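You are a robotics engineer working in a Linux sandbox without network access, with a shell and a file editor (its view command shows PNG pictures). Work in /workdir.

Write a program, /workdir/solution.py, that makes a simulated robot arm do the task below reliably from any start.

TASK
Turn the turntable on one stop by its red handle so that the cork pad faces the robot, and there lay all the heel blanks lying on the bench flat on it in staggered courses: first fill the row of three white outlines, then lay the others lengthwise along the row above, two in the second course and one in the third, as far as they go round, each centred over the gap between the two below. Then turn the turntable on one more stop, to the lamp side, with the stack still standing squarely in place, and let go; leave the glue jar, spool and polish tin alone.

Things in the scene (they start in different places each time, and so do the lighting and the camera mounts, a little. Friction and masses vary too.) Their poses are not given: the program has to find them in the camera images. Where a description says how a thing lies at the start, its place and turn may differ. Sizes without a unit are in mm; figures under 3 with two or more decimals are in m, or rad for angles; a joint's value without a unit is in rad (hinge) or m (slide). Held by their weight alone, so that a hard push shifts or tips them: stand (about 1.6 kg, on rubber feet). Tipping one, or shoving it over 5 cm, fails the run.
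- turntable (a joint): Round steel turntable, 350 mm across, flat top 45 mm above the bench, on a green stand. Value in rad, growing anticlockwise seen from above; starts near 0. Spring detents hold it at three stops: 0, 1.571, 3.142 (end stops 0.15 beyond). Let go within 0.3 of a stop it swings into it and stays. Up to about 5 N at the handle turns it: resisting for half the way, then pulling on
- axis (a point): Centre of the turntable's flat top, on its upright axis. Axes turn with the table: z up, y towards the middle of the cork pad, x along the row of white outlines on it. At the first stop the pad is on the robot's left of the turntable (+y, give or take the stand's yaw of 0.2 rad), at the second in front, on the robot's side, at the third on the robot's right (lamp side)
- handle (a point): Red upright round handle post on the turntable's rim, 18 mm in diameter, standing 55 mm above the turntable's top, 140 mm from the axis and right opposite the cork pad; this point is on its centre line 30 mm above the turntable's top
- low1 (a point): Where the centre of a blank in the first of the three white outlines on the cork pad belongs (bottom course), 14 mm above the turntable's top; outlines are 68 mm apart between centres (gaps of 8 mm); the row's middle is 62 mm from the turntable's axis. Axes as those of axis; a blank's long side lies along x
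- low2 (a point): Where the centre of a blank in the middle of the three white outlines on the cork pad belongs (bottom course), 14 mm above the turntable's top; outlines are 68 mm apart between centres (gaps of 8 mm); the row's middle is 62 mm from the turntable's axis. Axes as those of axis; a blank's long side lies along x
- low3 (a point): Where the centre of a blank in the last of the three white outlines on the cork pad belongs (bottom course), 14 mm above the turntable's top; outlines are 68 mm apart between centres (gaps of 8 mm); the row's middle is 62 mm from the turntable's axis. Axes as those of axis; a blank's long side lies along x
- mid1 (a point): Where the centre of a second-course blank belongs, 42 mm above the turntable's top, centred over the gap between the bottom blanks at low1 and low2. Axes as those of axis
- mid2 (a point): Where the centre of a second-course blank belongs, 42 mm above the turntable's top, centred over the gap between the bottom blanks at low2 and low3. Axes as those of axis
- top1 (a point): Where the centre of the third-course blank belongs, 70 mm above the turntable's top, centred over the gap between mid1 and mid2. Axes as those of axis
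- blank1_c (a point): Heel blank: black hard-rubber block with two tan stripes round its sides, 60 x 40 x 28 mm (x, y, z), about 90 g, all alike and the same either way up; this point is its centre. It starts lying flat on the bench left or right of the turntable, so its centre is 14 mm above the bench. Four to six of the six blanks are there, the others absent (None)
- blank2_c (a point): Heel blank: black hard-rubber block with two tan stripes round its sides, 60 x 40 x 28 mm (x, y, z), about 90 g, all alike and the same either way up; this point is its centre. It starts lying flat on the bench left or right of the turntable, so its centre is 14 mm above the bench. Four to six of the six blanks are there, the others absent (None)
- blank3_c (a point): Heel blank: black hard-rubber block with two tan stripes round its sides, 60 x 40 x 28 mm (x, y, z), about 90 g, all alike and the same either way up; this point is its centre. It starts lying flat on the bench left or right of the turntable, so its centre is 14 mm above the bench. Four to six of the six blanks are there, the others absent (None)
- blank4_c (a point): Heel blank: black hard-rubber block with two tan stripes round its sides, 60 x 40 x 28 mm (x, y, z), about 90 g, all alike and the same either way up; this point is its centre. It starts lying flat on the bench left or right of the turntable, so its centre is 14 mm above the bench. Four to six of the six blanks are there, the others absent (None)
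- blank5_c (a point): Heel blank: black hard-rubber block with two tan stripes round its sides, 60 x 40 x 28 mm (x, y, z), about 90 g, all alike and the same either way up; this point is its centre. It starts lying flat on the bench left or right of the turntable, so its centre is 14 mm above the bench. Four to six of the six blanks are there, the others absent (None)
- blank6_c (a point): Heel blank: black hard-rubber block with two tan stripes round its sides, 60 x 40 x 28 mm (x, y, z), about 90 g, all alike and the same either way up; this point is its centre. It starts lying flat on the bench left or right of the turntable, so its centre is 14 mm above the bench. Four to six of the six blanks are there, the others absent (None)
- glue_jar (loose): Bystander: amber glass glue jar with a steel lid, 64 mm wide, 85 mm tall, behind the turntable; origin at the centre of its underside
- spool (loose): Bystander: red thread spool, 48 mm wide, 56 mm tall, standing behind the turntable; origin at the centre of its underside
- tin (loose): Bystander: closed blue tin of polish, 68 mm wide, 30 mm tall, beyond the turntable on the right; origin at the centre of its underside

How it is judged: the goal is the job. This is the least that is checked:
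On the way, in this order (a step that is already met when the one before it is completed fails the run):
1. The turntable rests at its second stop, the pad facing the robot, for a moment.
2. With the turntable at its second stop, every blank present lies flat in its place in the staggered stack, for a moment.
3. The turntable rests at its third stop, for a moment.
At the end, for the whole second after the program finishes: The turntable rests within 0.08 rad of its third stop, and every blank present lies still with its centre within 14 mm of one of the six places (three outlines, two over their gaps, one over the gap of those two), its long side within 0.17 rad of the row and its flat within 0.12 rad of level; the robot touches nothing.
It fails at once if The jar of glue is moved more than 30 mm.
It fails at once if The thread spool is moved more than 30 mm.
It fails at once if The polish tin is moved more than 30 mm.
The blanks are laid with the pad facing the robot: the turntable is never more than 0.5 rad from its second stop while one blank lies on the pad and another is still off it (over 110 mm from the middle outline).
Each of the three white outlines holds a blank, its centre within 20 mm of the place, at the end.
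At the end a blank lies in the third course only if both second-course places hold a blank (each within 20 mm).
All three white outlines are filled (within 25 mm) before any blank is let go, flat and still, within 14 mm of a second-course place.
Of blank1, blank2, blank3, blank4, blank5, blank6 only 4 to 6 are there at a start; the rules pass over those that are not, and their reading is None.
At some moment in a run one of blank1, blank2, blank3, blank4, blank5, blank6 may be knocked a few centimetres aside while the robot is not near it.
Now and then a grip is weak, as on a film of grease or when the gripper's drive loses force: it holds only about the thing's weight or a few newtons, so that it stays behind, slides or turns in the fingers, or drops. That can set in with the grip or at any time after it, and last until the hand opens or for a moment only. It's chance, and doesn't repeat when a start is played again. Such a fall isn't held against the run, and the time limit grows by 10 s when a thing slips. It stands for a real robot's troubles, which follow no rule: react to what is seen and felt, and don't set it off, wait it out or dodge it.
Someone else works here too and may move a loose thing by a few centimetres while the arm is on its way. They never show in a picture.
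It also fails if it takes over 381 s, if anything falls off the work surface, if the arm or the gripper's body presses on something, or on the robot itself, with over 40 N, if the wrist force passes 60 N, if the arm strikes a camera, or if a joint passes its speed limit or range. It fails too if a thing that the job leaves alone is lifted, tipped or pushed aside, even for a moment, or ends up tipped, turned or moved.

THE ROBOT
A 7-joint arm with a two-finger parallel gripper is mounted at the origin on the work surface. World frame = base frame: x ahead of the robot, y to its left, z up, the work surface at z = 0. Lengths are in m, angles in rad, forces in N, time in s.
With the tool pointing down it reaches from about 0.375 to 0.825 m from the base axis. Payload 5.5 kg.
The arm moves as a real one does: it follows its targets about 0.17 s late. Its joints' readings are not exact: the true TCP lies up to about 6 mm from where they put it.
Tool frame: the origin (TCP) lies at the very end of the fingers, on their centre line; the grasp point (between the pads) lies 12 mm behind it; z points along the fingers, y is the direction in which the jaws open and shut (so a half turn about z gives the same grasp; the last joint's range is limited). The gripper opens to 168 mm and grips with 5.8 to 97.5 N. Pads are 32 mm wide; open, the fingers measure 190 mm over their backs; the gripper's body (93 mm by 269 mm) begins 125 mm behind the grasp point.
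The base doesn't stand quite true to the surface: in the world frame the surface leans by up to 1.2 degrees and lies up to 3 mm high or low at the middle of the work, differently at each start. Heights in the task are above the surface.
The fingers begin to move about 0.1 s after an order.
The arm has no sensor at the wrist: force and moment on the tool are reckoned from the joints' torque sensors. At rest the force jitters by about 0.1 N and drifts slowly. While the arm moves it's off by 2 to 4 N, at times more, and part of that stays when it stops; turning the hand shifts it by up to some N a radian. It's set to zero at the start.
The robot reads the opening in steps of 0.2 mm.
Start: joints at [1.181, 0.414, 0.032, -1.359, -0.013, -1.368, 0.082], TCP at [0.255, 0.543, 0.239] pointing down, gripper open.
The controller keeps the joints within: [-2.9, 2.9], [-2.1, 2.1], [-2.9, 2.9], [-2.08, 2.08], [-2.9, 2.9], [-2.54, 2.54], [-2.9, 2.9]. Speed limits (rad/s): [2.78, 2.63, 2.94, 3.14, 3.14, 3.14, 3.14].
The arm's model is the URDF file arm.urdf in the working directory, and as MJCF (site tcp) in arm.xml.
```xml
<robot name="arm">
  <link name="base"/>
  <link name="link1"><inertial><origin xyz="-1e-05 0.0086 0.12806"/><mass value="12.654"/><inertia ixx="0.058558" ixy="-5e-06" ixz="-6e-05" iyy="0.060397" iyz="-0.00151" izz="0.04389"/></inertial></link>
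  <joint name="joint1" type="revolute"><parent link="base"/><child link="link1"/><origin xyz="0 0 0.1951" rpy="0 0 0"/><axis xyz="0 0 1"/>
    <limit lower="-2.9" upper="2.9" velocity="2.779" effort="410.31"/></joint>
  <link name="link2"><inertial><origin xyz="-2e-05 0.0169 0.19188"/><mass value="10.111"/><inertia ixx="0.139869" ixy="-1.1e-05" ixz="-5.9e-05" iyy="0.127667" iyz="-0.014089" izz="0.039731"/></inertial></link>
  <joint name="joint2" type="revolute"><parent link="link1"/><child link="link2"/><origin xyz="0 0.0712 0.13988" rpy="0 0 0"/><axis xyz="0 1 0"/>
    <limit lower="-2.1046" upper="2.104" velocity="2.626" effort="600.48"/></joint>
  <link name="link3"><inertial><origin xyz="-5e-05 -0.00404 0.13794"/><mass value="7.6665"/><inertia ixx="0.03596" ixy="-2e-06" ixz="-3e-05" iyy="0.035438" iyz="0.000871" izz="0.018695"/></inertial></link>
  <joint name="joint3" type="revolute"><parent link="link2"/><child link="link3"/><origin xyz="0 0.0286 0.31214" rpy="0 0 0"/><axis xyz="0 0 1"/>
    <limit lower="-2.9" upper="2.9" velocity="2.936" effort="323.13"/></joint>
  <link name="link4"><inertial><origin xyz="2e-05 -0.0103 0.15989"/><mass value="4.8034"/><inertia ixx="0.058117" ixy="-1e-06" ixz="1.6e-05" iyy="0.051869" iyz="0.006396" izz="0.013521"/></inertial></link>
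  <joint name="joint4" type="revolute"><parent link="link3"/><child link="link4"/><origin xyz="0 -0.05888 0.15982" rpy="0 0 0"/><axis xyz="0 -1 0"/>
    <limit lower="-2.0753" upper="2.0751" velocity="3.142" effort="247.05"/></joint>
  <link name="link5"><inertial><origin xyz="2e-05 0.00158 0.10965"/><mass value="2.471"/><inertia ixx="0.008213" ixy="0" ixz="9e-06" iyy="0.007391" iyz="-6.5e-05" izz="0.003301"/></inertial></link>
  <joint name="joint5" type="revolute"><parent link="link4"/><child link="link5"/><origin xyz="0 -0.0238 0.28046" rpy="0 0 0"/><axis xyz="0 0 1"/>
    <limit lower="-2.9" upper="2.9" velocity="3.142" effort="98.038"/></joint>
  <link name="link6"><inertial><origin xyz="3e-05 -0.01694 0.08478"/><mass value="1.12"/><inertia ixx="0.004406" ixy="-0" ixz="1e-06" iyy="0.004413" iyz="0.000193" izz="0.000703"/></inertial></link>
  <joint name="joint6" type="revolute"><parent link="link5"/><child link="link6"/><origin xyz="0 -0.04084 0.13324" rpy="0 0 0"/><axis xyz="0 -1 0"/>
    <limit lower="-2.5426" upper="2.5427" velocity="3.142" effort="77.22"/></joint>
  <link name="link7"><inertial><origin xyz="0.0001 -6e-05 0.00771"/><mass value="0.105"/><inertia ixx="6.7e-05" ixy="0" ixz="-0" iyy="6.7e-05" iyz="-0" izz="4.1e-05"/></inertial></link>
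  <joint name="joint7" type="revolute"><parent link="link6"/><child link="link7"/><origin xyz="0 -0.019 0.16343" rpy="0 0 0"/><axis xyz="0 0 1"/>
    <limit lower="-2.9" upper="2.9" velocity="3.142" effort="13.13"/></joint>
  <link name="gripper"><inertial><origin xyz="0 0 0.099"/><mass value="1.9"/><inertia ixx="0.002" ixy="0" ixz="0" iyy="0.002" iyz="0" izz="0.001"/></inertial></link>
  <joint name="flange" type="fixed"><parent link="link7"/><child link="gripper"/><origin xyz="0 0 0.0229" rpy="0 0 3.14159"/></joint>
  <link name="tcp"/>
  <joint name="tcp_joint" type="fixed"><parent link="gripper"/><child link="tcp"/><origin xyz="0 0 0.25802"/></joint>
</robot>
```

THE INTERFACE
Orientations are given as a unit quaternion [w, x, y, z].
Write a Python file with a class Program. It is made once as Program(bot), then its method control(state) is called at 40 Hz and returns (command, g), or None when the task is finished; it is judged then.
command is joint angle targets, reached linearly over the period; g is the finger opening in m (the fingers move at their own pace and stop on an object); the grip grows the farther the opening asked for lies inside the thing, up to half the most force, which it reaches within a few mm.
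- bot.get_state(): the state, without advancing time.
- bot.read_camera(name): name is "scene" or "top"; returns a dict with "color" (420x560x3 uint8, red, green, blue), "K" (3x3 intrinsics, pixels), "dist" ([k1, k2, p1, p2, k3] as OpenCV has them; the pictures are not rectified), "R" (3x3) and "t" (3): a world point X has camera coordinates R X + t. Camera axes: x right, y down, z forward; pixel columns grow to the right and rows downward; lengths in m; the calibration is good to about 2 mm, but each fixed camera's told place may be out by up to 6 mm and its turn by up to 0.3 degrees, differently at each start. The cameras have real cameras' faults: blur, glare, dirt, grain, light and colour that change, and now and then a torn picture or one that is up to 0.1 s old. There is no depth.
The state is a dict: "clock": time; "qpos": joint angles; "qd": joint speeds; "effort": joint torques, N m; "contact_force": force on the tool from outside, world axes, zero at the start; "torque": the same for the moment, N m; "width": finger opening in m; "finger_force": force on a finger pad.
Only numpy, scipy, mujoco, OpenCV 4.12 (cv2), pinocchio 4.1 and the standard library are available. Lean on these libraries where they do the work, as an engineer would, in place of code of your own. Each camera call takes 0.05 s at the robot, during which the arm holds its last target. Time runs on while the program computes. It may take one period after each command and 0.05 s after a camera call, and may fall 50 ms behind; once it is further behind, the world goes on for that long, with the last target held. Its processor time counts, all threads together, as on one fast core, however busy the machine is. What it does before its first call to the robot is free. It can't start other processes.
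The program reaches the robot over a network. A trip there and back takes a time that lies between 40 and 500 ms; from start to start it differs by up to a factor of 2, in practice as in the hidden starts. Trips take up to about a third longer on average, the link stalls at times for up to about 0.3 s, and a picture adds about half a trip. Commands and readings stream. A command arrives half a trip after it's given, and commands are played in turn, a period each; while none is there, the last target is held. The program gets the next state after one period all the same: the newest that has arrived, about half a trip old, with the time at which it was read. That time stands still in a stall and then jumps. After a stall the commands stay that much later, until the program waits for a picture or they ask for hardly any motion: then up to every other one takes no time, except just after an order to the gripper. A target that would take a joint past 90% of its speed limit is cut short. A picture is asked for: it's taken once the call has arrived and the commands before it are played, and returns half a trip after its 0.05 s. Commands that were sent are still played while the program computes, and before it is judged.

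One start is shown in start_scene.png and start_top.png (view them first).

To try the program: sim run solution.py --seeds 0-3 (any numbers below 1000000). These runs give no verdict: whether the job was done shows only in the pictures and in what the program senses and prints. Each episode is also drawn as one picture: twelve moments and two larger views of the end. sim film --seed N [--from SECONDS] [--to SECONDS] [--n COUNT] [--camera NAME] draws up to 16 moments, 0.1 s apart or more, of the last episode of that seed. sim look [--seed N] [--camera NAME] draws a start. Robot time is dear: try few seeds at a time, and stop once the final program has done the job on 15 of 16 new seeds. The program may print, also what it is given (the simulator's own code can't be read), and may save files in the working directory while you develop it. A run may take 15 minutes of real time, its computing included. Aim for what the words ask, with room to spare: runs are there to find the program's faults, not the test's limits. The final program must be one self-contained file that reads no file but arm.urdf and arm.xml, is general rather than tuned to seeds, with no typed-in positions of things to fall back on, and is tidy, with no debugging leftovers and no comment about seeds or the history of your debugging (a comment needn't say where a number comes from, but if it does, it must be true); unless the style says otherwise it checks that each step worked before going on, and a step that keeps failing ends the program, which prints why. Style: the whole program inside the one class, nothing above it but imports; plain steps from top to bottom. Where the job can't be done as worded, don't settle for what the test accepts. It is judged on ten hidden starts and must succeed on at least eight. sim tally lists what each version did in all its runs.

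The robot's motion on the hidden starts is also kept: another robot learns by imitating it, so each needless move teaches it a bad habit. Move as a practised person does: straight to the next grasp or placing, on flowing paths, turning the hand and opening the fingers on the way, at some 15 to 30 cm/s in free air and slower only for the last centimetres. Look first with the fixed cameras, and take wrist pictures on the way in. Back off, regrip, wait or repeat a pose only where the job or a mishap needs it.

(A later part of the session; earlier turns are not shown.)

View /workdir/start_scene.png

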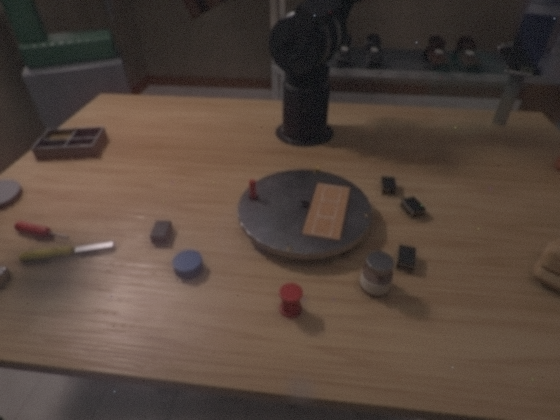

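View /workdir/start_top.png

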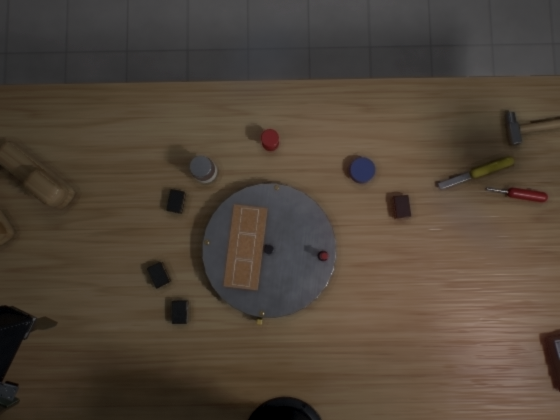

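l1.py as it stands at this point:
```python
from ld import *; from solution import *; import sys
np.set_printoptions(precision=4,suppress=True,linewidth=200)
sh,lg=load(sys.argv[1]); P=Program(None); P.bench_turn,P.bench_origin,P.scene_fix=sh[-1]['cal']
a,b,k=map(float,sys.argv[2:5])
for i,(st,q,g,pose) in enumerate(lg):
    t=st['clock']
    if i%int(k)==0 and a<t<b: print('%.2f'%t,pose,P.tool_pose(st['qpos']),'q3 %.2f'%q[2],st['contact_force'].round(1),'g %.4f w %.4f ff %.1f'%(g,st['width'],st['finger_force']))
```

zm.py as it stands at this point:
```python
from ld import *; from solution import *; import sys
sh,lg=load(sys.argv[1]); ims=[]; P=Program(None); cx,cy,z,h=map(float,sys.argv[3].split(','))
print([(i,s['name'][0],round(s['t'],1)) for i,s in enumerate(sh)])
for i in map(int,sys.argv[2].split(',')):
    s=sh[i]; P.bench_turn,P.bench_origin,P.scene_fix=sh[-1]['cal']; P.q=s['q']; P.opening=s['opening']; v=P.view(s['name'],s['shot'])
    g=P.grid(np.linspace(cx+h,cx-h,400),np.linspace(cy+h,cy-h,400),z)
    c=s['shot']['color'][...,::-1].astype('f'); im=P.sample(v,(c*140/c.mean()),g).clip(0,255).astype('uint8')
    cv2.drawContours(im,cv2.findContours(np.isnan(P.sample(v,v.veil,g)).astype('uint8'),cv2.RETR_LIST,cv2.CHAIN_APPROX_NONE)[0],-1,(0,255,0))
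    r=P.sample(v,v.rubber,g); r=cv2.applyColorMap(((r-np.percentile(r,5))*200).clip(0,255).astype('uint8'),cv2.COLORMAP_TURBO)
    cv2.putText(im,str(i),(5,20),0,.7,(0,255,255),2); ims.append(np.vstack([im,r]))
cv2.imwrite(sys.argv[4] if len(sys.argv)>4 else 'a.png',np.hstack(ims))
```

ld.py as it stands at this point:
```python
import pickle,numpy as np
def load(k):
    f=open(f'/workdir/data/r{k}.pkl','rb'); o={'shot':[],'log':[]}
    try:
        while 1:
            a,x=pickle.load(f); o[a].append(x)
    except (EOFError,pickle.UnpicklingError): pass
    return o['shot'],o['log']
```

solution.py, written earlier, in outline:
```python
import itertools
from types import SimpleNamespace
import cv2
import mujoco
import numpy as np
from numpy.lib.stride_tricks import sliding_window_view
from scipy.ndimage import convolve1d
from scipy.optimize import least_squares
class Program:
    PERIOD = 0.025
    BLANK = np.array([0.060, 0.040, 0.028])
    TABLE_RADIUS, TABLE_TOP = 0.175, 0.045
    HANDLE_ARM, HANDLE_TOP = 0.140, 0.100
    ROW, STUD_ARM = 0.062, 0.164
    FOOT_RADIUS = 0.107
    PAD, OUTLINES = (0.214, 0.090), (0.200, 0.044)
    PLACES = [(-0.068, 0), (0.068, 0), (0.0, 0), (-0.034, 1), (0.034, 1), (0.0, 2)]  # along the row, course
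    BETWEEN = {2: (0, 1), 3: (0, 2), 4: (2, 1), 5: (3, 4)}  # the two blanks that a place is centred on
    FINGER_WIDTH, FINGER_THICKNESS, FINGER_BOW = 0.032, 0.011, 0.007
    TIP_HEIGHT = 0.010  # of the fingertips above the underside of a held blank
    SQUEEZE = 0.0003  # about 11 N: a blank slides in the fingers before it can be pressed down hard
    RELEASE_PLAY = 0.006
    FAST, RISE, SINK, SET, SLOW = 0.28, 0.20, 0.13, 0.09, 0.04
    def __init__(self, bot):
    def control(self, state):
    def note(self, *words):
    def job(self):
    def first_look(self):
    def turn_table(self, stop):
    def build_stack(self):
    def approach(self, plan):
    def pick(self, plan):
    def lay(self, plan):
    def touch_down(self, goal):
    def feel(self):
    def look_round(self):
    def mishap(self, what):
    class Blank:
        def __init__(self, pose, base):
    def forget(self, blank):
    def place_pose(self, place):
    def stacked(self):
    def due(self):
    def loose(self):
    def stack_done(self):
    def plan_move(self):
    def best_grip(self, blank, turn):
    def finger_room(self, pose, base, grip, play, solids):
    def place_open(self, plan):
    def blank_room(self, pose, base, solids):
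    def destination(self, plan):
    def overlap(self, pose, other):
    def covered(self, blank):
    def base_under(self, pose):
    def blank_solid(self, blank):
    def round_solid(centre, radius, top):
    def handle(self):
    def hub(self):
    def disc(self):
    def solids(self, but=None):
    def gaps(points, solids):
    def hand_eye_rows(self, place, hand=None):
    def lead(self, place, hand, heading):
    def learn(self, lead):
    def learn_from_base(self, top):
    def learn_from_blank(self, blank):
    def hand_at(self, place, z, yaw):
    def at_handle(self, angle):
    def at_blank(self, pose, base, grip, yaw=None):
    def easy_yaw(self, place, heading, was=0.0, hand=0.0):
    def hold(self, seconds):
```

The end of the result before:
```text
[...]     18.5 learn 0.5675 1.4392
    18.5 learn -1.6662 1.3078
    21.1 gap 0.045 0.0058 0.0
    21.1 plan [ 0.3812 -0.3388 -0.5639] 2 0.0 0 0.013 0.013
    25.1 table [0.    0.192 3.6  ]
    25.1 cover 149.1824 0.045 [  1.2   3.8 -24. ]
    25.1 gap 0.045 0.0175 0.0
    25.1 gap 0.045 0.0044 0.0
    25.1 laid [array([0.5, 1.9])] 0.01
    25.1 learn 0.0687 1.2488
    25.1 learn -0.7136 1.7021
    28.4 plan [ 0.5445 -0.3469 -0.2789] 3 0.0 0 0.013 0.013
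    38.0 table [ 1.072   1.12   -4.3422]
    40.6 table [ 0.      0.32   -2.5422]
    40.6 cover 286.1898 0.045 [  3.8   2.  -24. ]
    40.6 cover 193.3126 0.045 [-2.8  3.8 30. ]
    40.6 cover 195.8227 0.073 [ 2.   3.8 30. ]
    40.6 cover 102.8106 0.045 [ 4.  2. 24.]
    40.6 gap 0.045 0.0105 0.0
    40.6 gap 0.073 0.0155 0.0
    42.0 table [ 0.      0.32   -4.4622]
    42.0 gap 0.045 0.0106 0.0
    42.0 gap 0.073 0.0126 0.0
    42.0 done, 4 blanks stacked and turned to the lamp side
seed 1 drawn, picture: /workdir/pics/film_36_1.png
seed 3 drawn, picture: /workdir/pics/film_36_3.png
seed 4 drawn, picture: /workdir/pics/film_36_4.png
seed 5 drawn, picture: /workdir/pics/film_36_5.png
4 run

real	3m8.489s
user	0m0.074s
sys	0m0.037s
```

```bash
cd /workdir; python l1.py 0.5920 4.9 5.8 3 | cut -c1-170; python l1.py 0.5920 7.5 8.7 3| cut -c1-170;  python zm.py 0.5762 12,14,15,16,17 .5,-.02,.073,.17 b.png; python - <<'E'
from ld import *
sh,_=load('0.5659'); print([(i,s['name'][0],round(s['t'],1)) for i,s in enumerate(sh)])
E
python zm.py 0.5659 24,25,31,36,39 .53,0.03,.073,.19
```

View /workdir/a.png

View /workdir/pics/film_36_3.png

```text
4.92 [ 0.4842 -0.1053  0.0674 -1.7281] [ 0.4862 -0.103   0.1167 -1.7168] q3 0.00 [9.2 6.  1.5] g 0.0600 w 0.0601 ff 0.0
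4.99 [ 0.4842 -0.1053  0.067  -1.7281] [ 0.487  -0.1045  0.1081 -1.723 ] q3 0.00 [7.9 6.  0.5] g 0.0600 w 0.0601 ff 0.0
5.08 [ 0.4842 -0.1053  0.067  -1.7281] [ 0.4855 -0.1046  0.0968 -1.7256] q3 0.00 [ 7.1  6.8 -0.3] g 0.0600 w 0.0601 ff 0.0
5.14 [ 0.4842 -0.1053  0.067  -1.7281] [ 0.4844 -0.1046  0.0882 -1.7263] q3 0.00 [ 6.4  7.3 -1.3] g 0.0190 w 0.0601 ff 0.0
5.22 [ 0.4842 -0.1053  0.067  -1.7281] [ 0.4838 -0.1044  0.0792 -1.7265] q3 0.00 [ 7.8  6.7 -0.5] g 0.0190 w 0.0601 ff 0.0
5.30 [ 0.4842 -0.1053  0.067  -1.7281] [ 0.4837 -0.1045  0.0734 -1.7268] q3 0.00 [7.6 6.2 0.3] g 0.0190 w 0.0601 ff 0.0
5.38 [ 0.4842 -0.1053  0.067  -1.7281] [ 0.4837 -0.1047  0.0699 -1.7272] q3 0.00 [ 7.2  6.6 -0. ] g 0.0190 w 0.0601 ff 0.0
5.44 [ 0.4842 -0.1053  0.067  -1.7276] [ 0.484  -0.1049  0.0684 -1.7275] q3 0.00 [7.3 6.9 0.4] g 0.0190 w 0.0601 ff 0.0
7.53 [ 0.6422  0.0028  0.067  -0.2185] [ 0.6212 -0.0493  0.0653 -0.5988] q3 0.00 [ 2.6  6.3 -1.1] g 0.0190 w 0.0189 ff 0.0
7.61 [ 0.6436  0.0084  0.067  -0.1774] [ 0.6282 -0.0388  0.0654 -0.5093] q3 0.00 [ 4.9  7.2 -1.7] g 0.0190 w 0.0189 ff 0.8
7.68 [ 0.6441  0.0107  0.067  -0.1605] [ 0.6333 -0.029   0.0654 -0.4289] q3 0.00 [ 3.2  5.7 -1.3] g 0.0190 w 0.0189 ff 0.5
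7.76 [ 0.6441  0.0112  0.067  -0.1574] [ 0.6375 -0.0189  0.0653 -0.3509] q3 0.00 [ 5.   7.3 -1.1] g 0.0190 w 0.0189 ff 0.5
7.83 [ 0.6441  0.0112  0.067  -0.1573] [ 0.6407 -0.0095  0.0653 -0.2812] q3 0.00 [ 5.2  7.6 -0.6] g 0.0190 w 0.0189 ff 0.5
7.90 [ 0.6441  0.0112  0.067  -0.1573] [ 0.6428 -0.0026  0.0652 -0.2326] q3 0.00 [ 4.7  8.4 -0.4] g 0.0190 w 0.0189 ff 0.6
7.98 [ 0.6441  0.0112  0.067  -0.1573] [ 0.6442  0.0031  0.0652 -0.1933] q3 0.00 [ 4.3  8.7 -0.3] g 0.0190 w 0.0189 ff 0.7
8.37 [ 0.6441  0.0112  0.067  -0.1573] [ 0.6441  0.0097  0.0665 -0.1594] q3 0.00 [ 3.   7.5 -0.9] g 0.0450 w 0.0189 ff 0.2
8.44 [ 0.6441  0.0112  0.067  -0.1573] [ 0.6441  0.0102  0.0666 -0.1585] q3 0.00 [ 2.9  7.7 -0.9] g 0.0450 w 0.0189 ff 0.1
8.51 [ 0.6441  0.0112  0.0678 -0.1573] [ 0.6441  0.0105  0.0667 -0.158 ] q3 0.00 [ 3.1  7.6 -1. ] g 0.0450 w 0.0189 ff 0.1
8.58 [ 0.6441  0.0112  0.0714 -0.1573] [ 0.6441  0.0108  0.0667 -0.1577] q3 0.00 [ 2.9  7.2 -0.8] g 0.0450 w 0.0193 ff 0.0
8.67 [ 0.6441  0.0112  0.0797 -0.1573] [ 0.6441  0.011   0.0668 -0.1574] q3 0.00 [ 2.9  7.  -0.7] g 0.0450 w 0.0309 ff 0.0
[(0, 't', 0.3), (1, 's', 0.6), (2, 't', 1.4), (3, 't', 6.1), (4, 't', 8.6), (5, 's', 10.9), (6, 't', 12.3), (7, 't', 14.9), (8, 's', 17.4), (9, 't', 18.8), (10, 't', 21.4), (11, 's', 24.0), (12, 't', 25.4), (13, 't', 28.7), (14, 's', 31.1), (15, 't', 32.5), (16, 't', 35.5), (17, 't', 38.6), (18, 't', 41.0), (19, 't', 42.3)]
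[(0, 't', 0.1), (1, 's', 0.4), (2, 't', 0.9), (3, 't', 5.4), (4, 't', 5.6), (5, 't', 5.8), (6, 's', 6.0), (7, 't', 8.3), (8, 's', 10.5), (9, 't', 11.8), (10, 't', 14.1), (11, 's', 16.1), (12, 't', 17.4), (13, 't', 20.4), (14, 's', 22.2), (15, 't', 23.5), (16, 't', 26.4), (17, 's', 28.7), (18, 't', 30.0), (19, 't', 32.8), (20, 's', 35.0), (21, 't', 36.3), (22, 't', 39.8), (23, 't', 42.5), (24, 't', 44.8), (25, 't', 45.1), (26, 't', 45.4), (27, 't', 45.7), (28, 't', 46.0), (29, 't', 46.3), (30, 't', 47.5), (31, 't', 49.1), (32, 't', 51.4), (33, 't', 51.7), (34, 't', 52.0), (35, 't', 54.4), (36, 't', 54.6), (37, 't', 54.9), (38, 't', 55.1), (39, 't', 55.3), (40, 't', 55.5)]
[(0, 't', 0.1), (1, 's', 0.4), (2, 't', 0.9), (3, 't', 5.4), (4, 't', 5.6), (5, 't', 5.8), (6, 's', 6.0), (7, 't', 8.3), (8, 's', 10.5), (9, 't', 11.8), (10, 't', 14.1), (11, 's', 16.1), (12, 't', 17.4), (13, 't', 20.4), (14, 's', 22.2), (15, 't', 23.5), (16, 't', 26.4), (17, 's', 28.7), (18, 't', 30.0), (19, 't', 32.8), (20, 's', 35.0), (21, 't', 36.3), (22, 't', 39.8), (23, 't', 42.5), (24, 't', 44.8), (25, 't', 45.1), (26, 't', 45.4), (27, 't', 45.7), (28, 't', 46.0), (29, 't', 46.3), (30, 't', 47.5), (31, 't', 49.1), (32, 't', 51.4), (33, 't', 51.7), (34, 't', 52.0), (35, 't', 54.4), (36, 't', 54.6), (37, 't', 54.9), (38, 't', 55.1), (39, 't', 55.3), (40, 't', 55.5)]
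```

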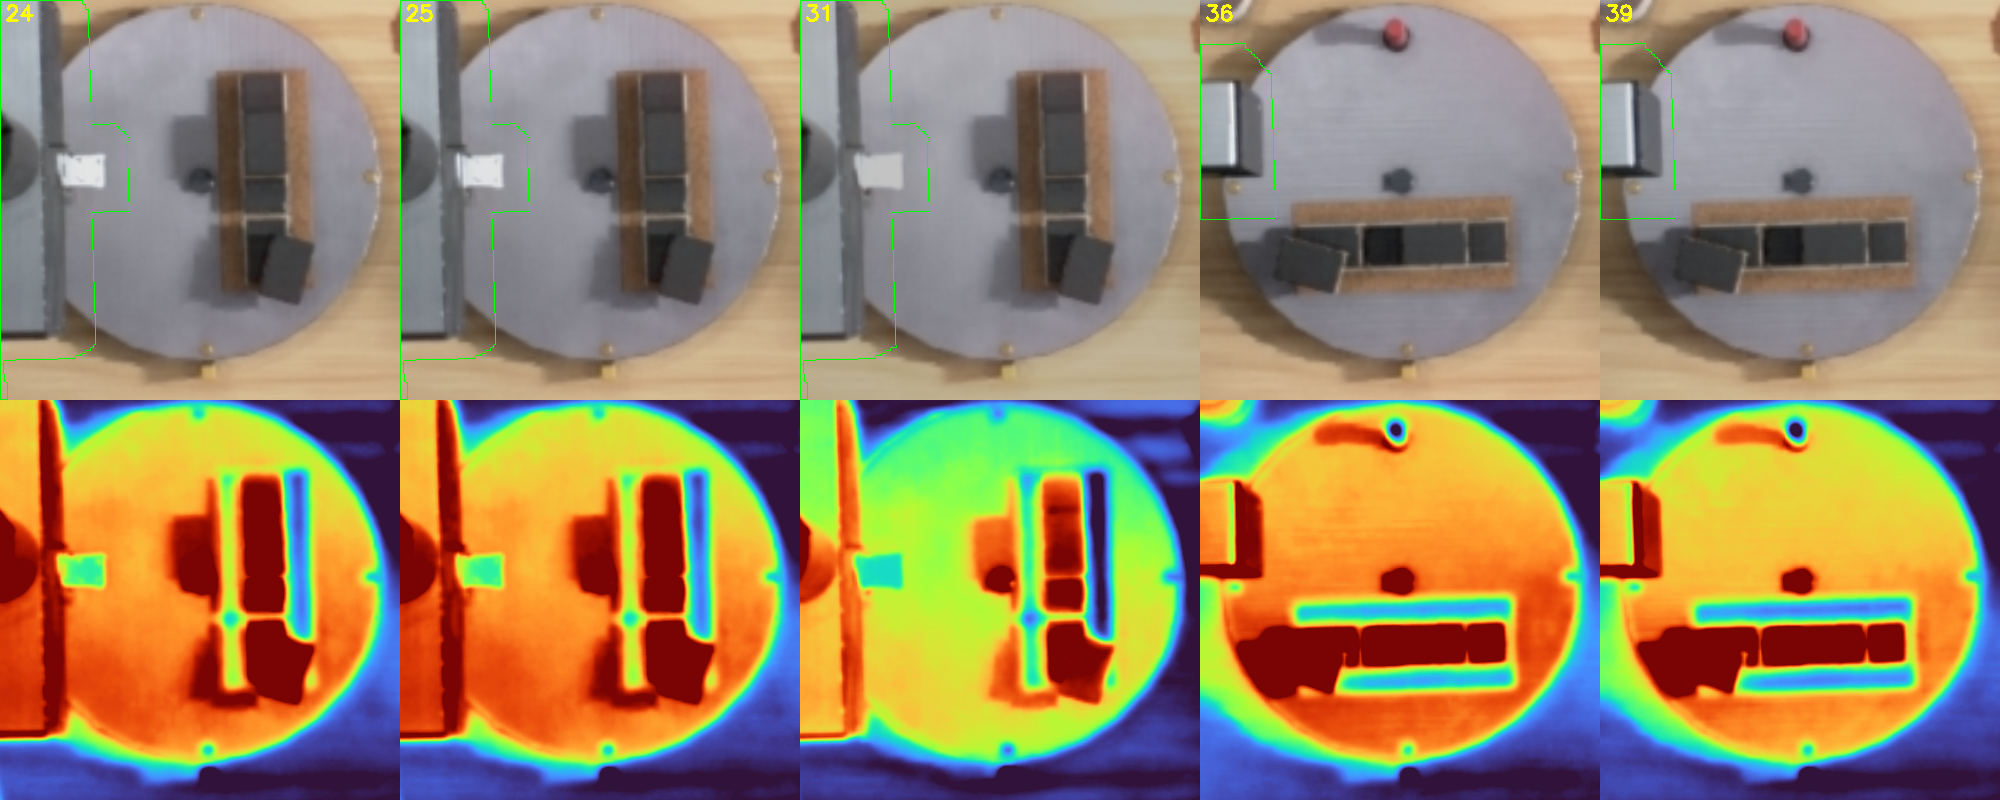

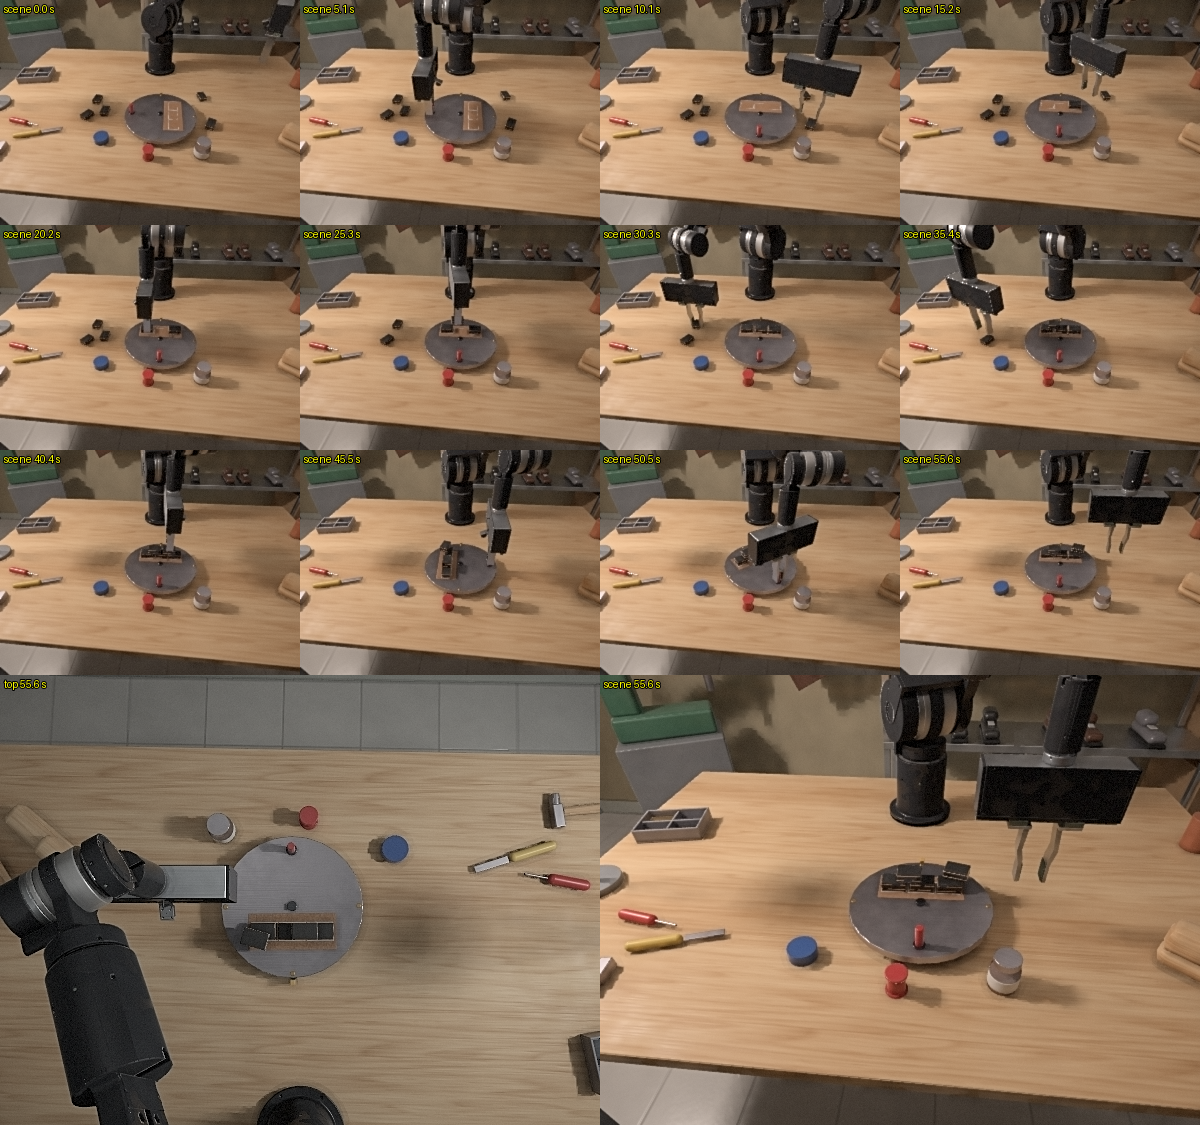

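```bash
cd /workdir; cp data/r0.5659.pkl data/rk3.pkl; cp data/r0.5830.pkl data/rk1.pkl; for k in 0.5884 0.5883; do cp old/r$k.pkl data/ro$k.pkl; done; cat > t11.py <<'E'
from ld import *; from solution import *; import time
np.set_printoptions(precision=2,suppress=True,linewidth=200)
P=Program(None); ims=[]
def face_score(v,maps,top,black):
    ins=P.sides(P.BLANK,top,-.003,count=6); o1=P.sides(P.BLANK,top,.002,count=6); o2=P.sides(P.BLANK,top,.0045,count=6)
    f=P.grid(np.linspace(-.026,.026,7),np.linspace(-.016,.016,4),top).reshape(-1,3); pts=np.vstack([ins,o1,o2,f])
    def sc(poses,full=False):
        s=P.sample(v,maps,P.carry(poses,pts)); e=s[:,:72].reshape(len(poses),3,4,6,2)
        d=np.abs(e[:,1:]-e[:,:1]); d=np.sort(d.sum(-1).max(1),-1)[...,1:4].mean(-1)
        ed=np.tanh(d/.25); F=s[:,72:]
        un=np.abs(F-F.mean(1,keepdims=True)).mean((1,2))/.05; light=(F[...,0]-black-.15).clip(0).mean(1)/.1
        return np.c_[ed,un,light] if full else np.nan_to_num(ed.sum(1)-un-light,nan=-9)
    return sc
for key,ts in (('k3',(44.8,54.6,36.3)),('k1',(46.2,)),('o0.5884',(42.4,)),('o0.5883',(48.7,)),('0.5920',(45.5,55.3)),('0.5762',(42.3,))):
  sh,_=load(key)
  for t in ts:
    i=min((i for i in range(len(sh)) if sh[i]['name']=='top'),key=lambda i:abs(sh[i]['t']-t)); s=sh[i]
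    P.bench_turn,P.bench_origin,P.scene_fix=sh[-1]['cal']; P.q=s['q']; P.opening=.04; v=P.view('top',s['shot']); P.table=s['table']
    c=P.place_pose(2)[0]; maps=np.dstack([v.warm,v.grey])+v.veil[...,None]
    black=np.nanmedian(P.sample(v,maps[...,0].copy(),P.carry(c[None],P.face(.045)*[3,.8,1]))); sc=face_score(v,maps,.095,black); t0=time.time()
    xy=P.grid(np.arange(-.12,.12,.003),np.arange(-.12,.12,.003),0).reshape(-1,3)+c
    R=[]
    for a in np.arange(24)*np.pi/24:
        p=xy+[0,0,a]; r=sc(p); k=np.argsort(-r)[:40]; R+=list(np.c_[p[k],r[k]])
    R=np.array(R); R=R[np.argsort(-R[:,3])]; out=[]
    for r in R:
        if not any(P.distance(r,o)<.012 and abs(P.wrap(r[2]-o[2]))<.4 for o in out): out.append(r)
        if len(out)==7: break
    out=sorted([np.r_[P.search(sc,o[:3],(.003,.003,.1))] for o in out],key=lambda o:-o[3])
    g=P.grid(np.linspace(c[0]+.15,c[0]-.15,500),np.linspace(c[1]+.15,c[1]-.15,500),.095); col=s['shot']['color'][...,::-1].astype('f'); im=P.sample(v,col*160/col.mean(),g).clip(0,255).astype('uint8')
    print(key,t,time.time()-t0)
    for n,o in enumerate(out[:6]):
        print('  ',n,o[3].round(2),sc(o[None,:3],True)[0])
        q=P.carry(o[:3],[[.03,.02,0],[.03,-.02,0],[-.03,-.02,0],[-.03,.02,0]]); uv=np.int32(np.c_[c[1]+.15-q[:,1],c[0]+.15-q[:,0]]/.3*500)
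        cv2.polylines(im,[uv],True,(0,255,0) if o[3]>2.3 else (0,0,255)); cv2.putText(im,'%d:%.1f'%(n,o[3]),tuple(map(int,uv.mean(0)-[22,0])),0,.45,(0,255,255))
    ims.append(im)
cv2.imwrite('a.png',np.vstack([np.hstack(ims[i:i+3]) for i in range(0,9,3)]))
E
python t11.py
```

View /workdir/a.png

```text
k3 44.8 5.601444244384766
   0 3.21 [0.96 0.95 0.95 0.95 0.59 0.  ]
   1 2.41 [0.99 0.87 0.76 0.55 0.76 0.  ]
   2 2.06 [0.99 0.87 0.95 0.12 0.86 0.  ]
   3 1.97 [0.99 0.87 0.09 0.94 0.92 0.  ]
   4 1.84 [0.99 0.89 0.44 0.33 0.81 0.  ]
   5 1.71 [0.99 0.87 0.1  0.51 0.77 0.  ]
k3 54.6 4.319908857345581
   0 2.55 [0.99 0.99 0.89 0.7  0.95 0.06]
   1 2.46 [0.71 0.92 0.97 0.56 0.7  0.  ]
   2 2.16 [0.91 0.21 0.95 0.99 0.89 0.  ]
   3 1.93 [0.98 0.98 0.05 0.97 0.95 0.11]
   4 1.81 [0.83 0.26 0.94 0.36 0.58 0.  ]
   5 1.8 [0.68 0.66 0.47 0.63 0.63 0.  ]
k3 36.3 4.219847679138184
   0 2.73 [0.99 0.95 0.9  0.86 0.96 0.01]
   1 2.28 [0.99 0.95 0.71 0.77 1.03 0.1 ]
   2 2.06 [0.99 0.93 0.15 0.94 0.94 0.02]
   3 0.89 [0.99 0.96 0.09 0.3  1.39 0.06]
   4 0.84 [0.99 0.93 0.09 0.45 1.35 0.27]
   5 0.75 [0.8  0.81 0.94 0.7  2.01 0.51]
k1 46.2 3.804635763168335
   0 2.94 [1.   0.99 1.   0.97 1.02 0.  ]
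   1 2.75 [1.   0.98 0.9  1.   1.13 0.  ]
   2 1.7 [1.   0.99 0.99 0.04 1.31 0.01]
   3 1.04 [1.   0.98 0.31 0.04 1.27 0.02]
   4 0.88 [1.   0.99 0.34 0.95 2.38 0.  ]
   5 0.84 [0.9  0.92 0.93 0.94 2.32 0.52]
o0.5884 42.4 3.4914395809173584
   0 2.77 [0.99 0.82 0.87 0.85 0.76 0.  ]
   1 2.44 [0.99 0.7  0.84 0.45 0.55 0.  ]
   2 2.05 [0.99 0.63 0.03 0.96 0.57 0.  ]
   3 1.96 [0.99 0.65 0.58 0.26 0.53 0.  ]
   4 1.54 [0.99 0.81 0.87 0.05 1.18 0.  ]
   5 1.26 [0.1  0.69 0.99 0.92 1.43 0.02]
o0.5883 48.7 4.077559947967529
   0 2.6 [1.   0.95 0.75 0.92 1.02 0.  ]
   1 2.51 [0.99 0.92 0.88 0.61 0.91 0.  ]
   2 2.02 [1.   0.9  0.19 0.97 1.03 0.01]
   3 1.93 [1.   0.94 0.49 0.85 1.34 0.  ]
   4 1.89 [0.96 1.   0.25 0.97 1.28 0.  ]
   5 1.72 [0.99 0.93 0.75 0.27 1.22 0.  ]
0.5920 45.5 3.920076370239258
   0 2.9 [0.9  0.99 0.92 1.   0.91 0.  ]
   1 2.72 [0.88 0.99 0.99 0.83 0.97 0.  ]
   2 1.84 [0.94 0.99 0.04 0.99 1.12 0.  ]
   3 1.77 [0.87 0.77 0.86 0.83 1.49 0.06]
   4 1.71 [0.81 0.84 0.72 0.93 1.54 0.05]
   5 1.44 [0.74 0.88 0.84 0.81 1.73 0.1 ]
0.5920 55.3 3.903557538986206
   0 2.44 [0.99 0.86 0.86 0.52 0.79 0.  ]
   1 2.36 [0.99 0.9  0.89 0.68 1.11 0.  ]
   2 2.36 [0.99 0.86 0.56 0.9  0.95 0.  ]
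   3 1.72 [0.99 0.91 0.25 0.67 1.09 0.  ]
   4 1.65 [0.99 0.88 0.11 0.53 0.87 0.  ]
   5 1.52 [0.99 0.88 0.76 0.08 1.2  0.  ]
0.5762 42.3 3.9100043773651123
   0 2.67 [1.   0.79 0.85 0.8  0.76 0.  ]
   1 2.56 [1.   0.83 0.97 0.82 1.06 0.  ]
   2 1.93 [1.   0.83 0.89 0.09 0.88 0.  ]
   3 1.83 [0.73 0.88 0.97 0.96 1.64 0.06]
   4 1.71 [0.88 1.   0.34 0.64 1.15 0.  ]
   5 1.46 [1.   0.91 0.09 0.65 1.18 0.  ]
```

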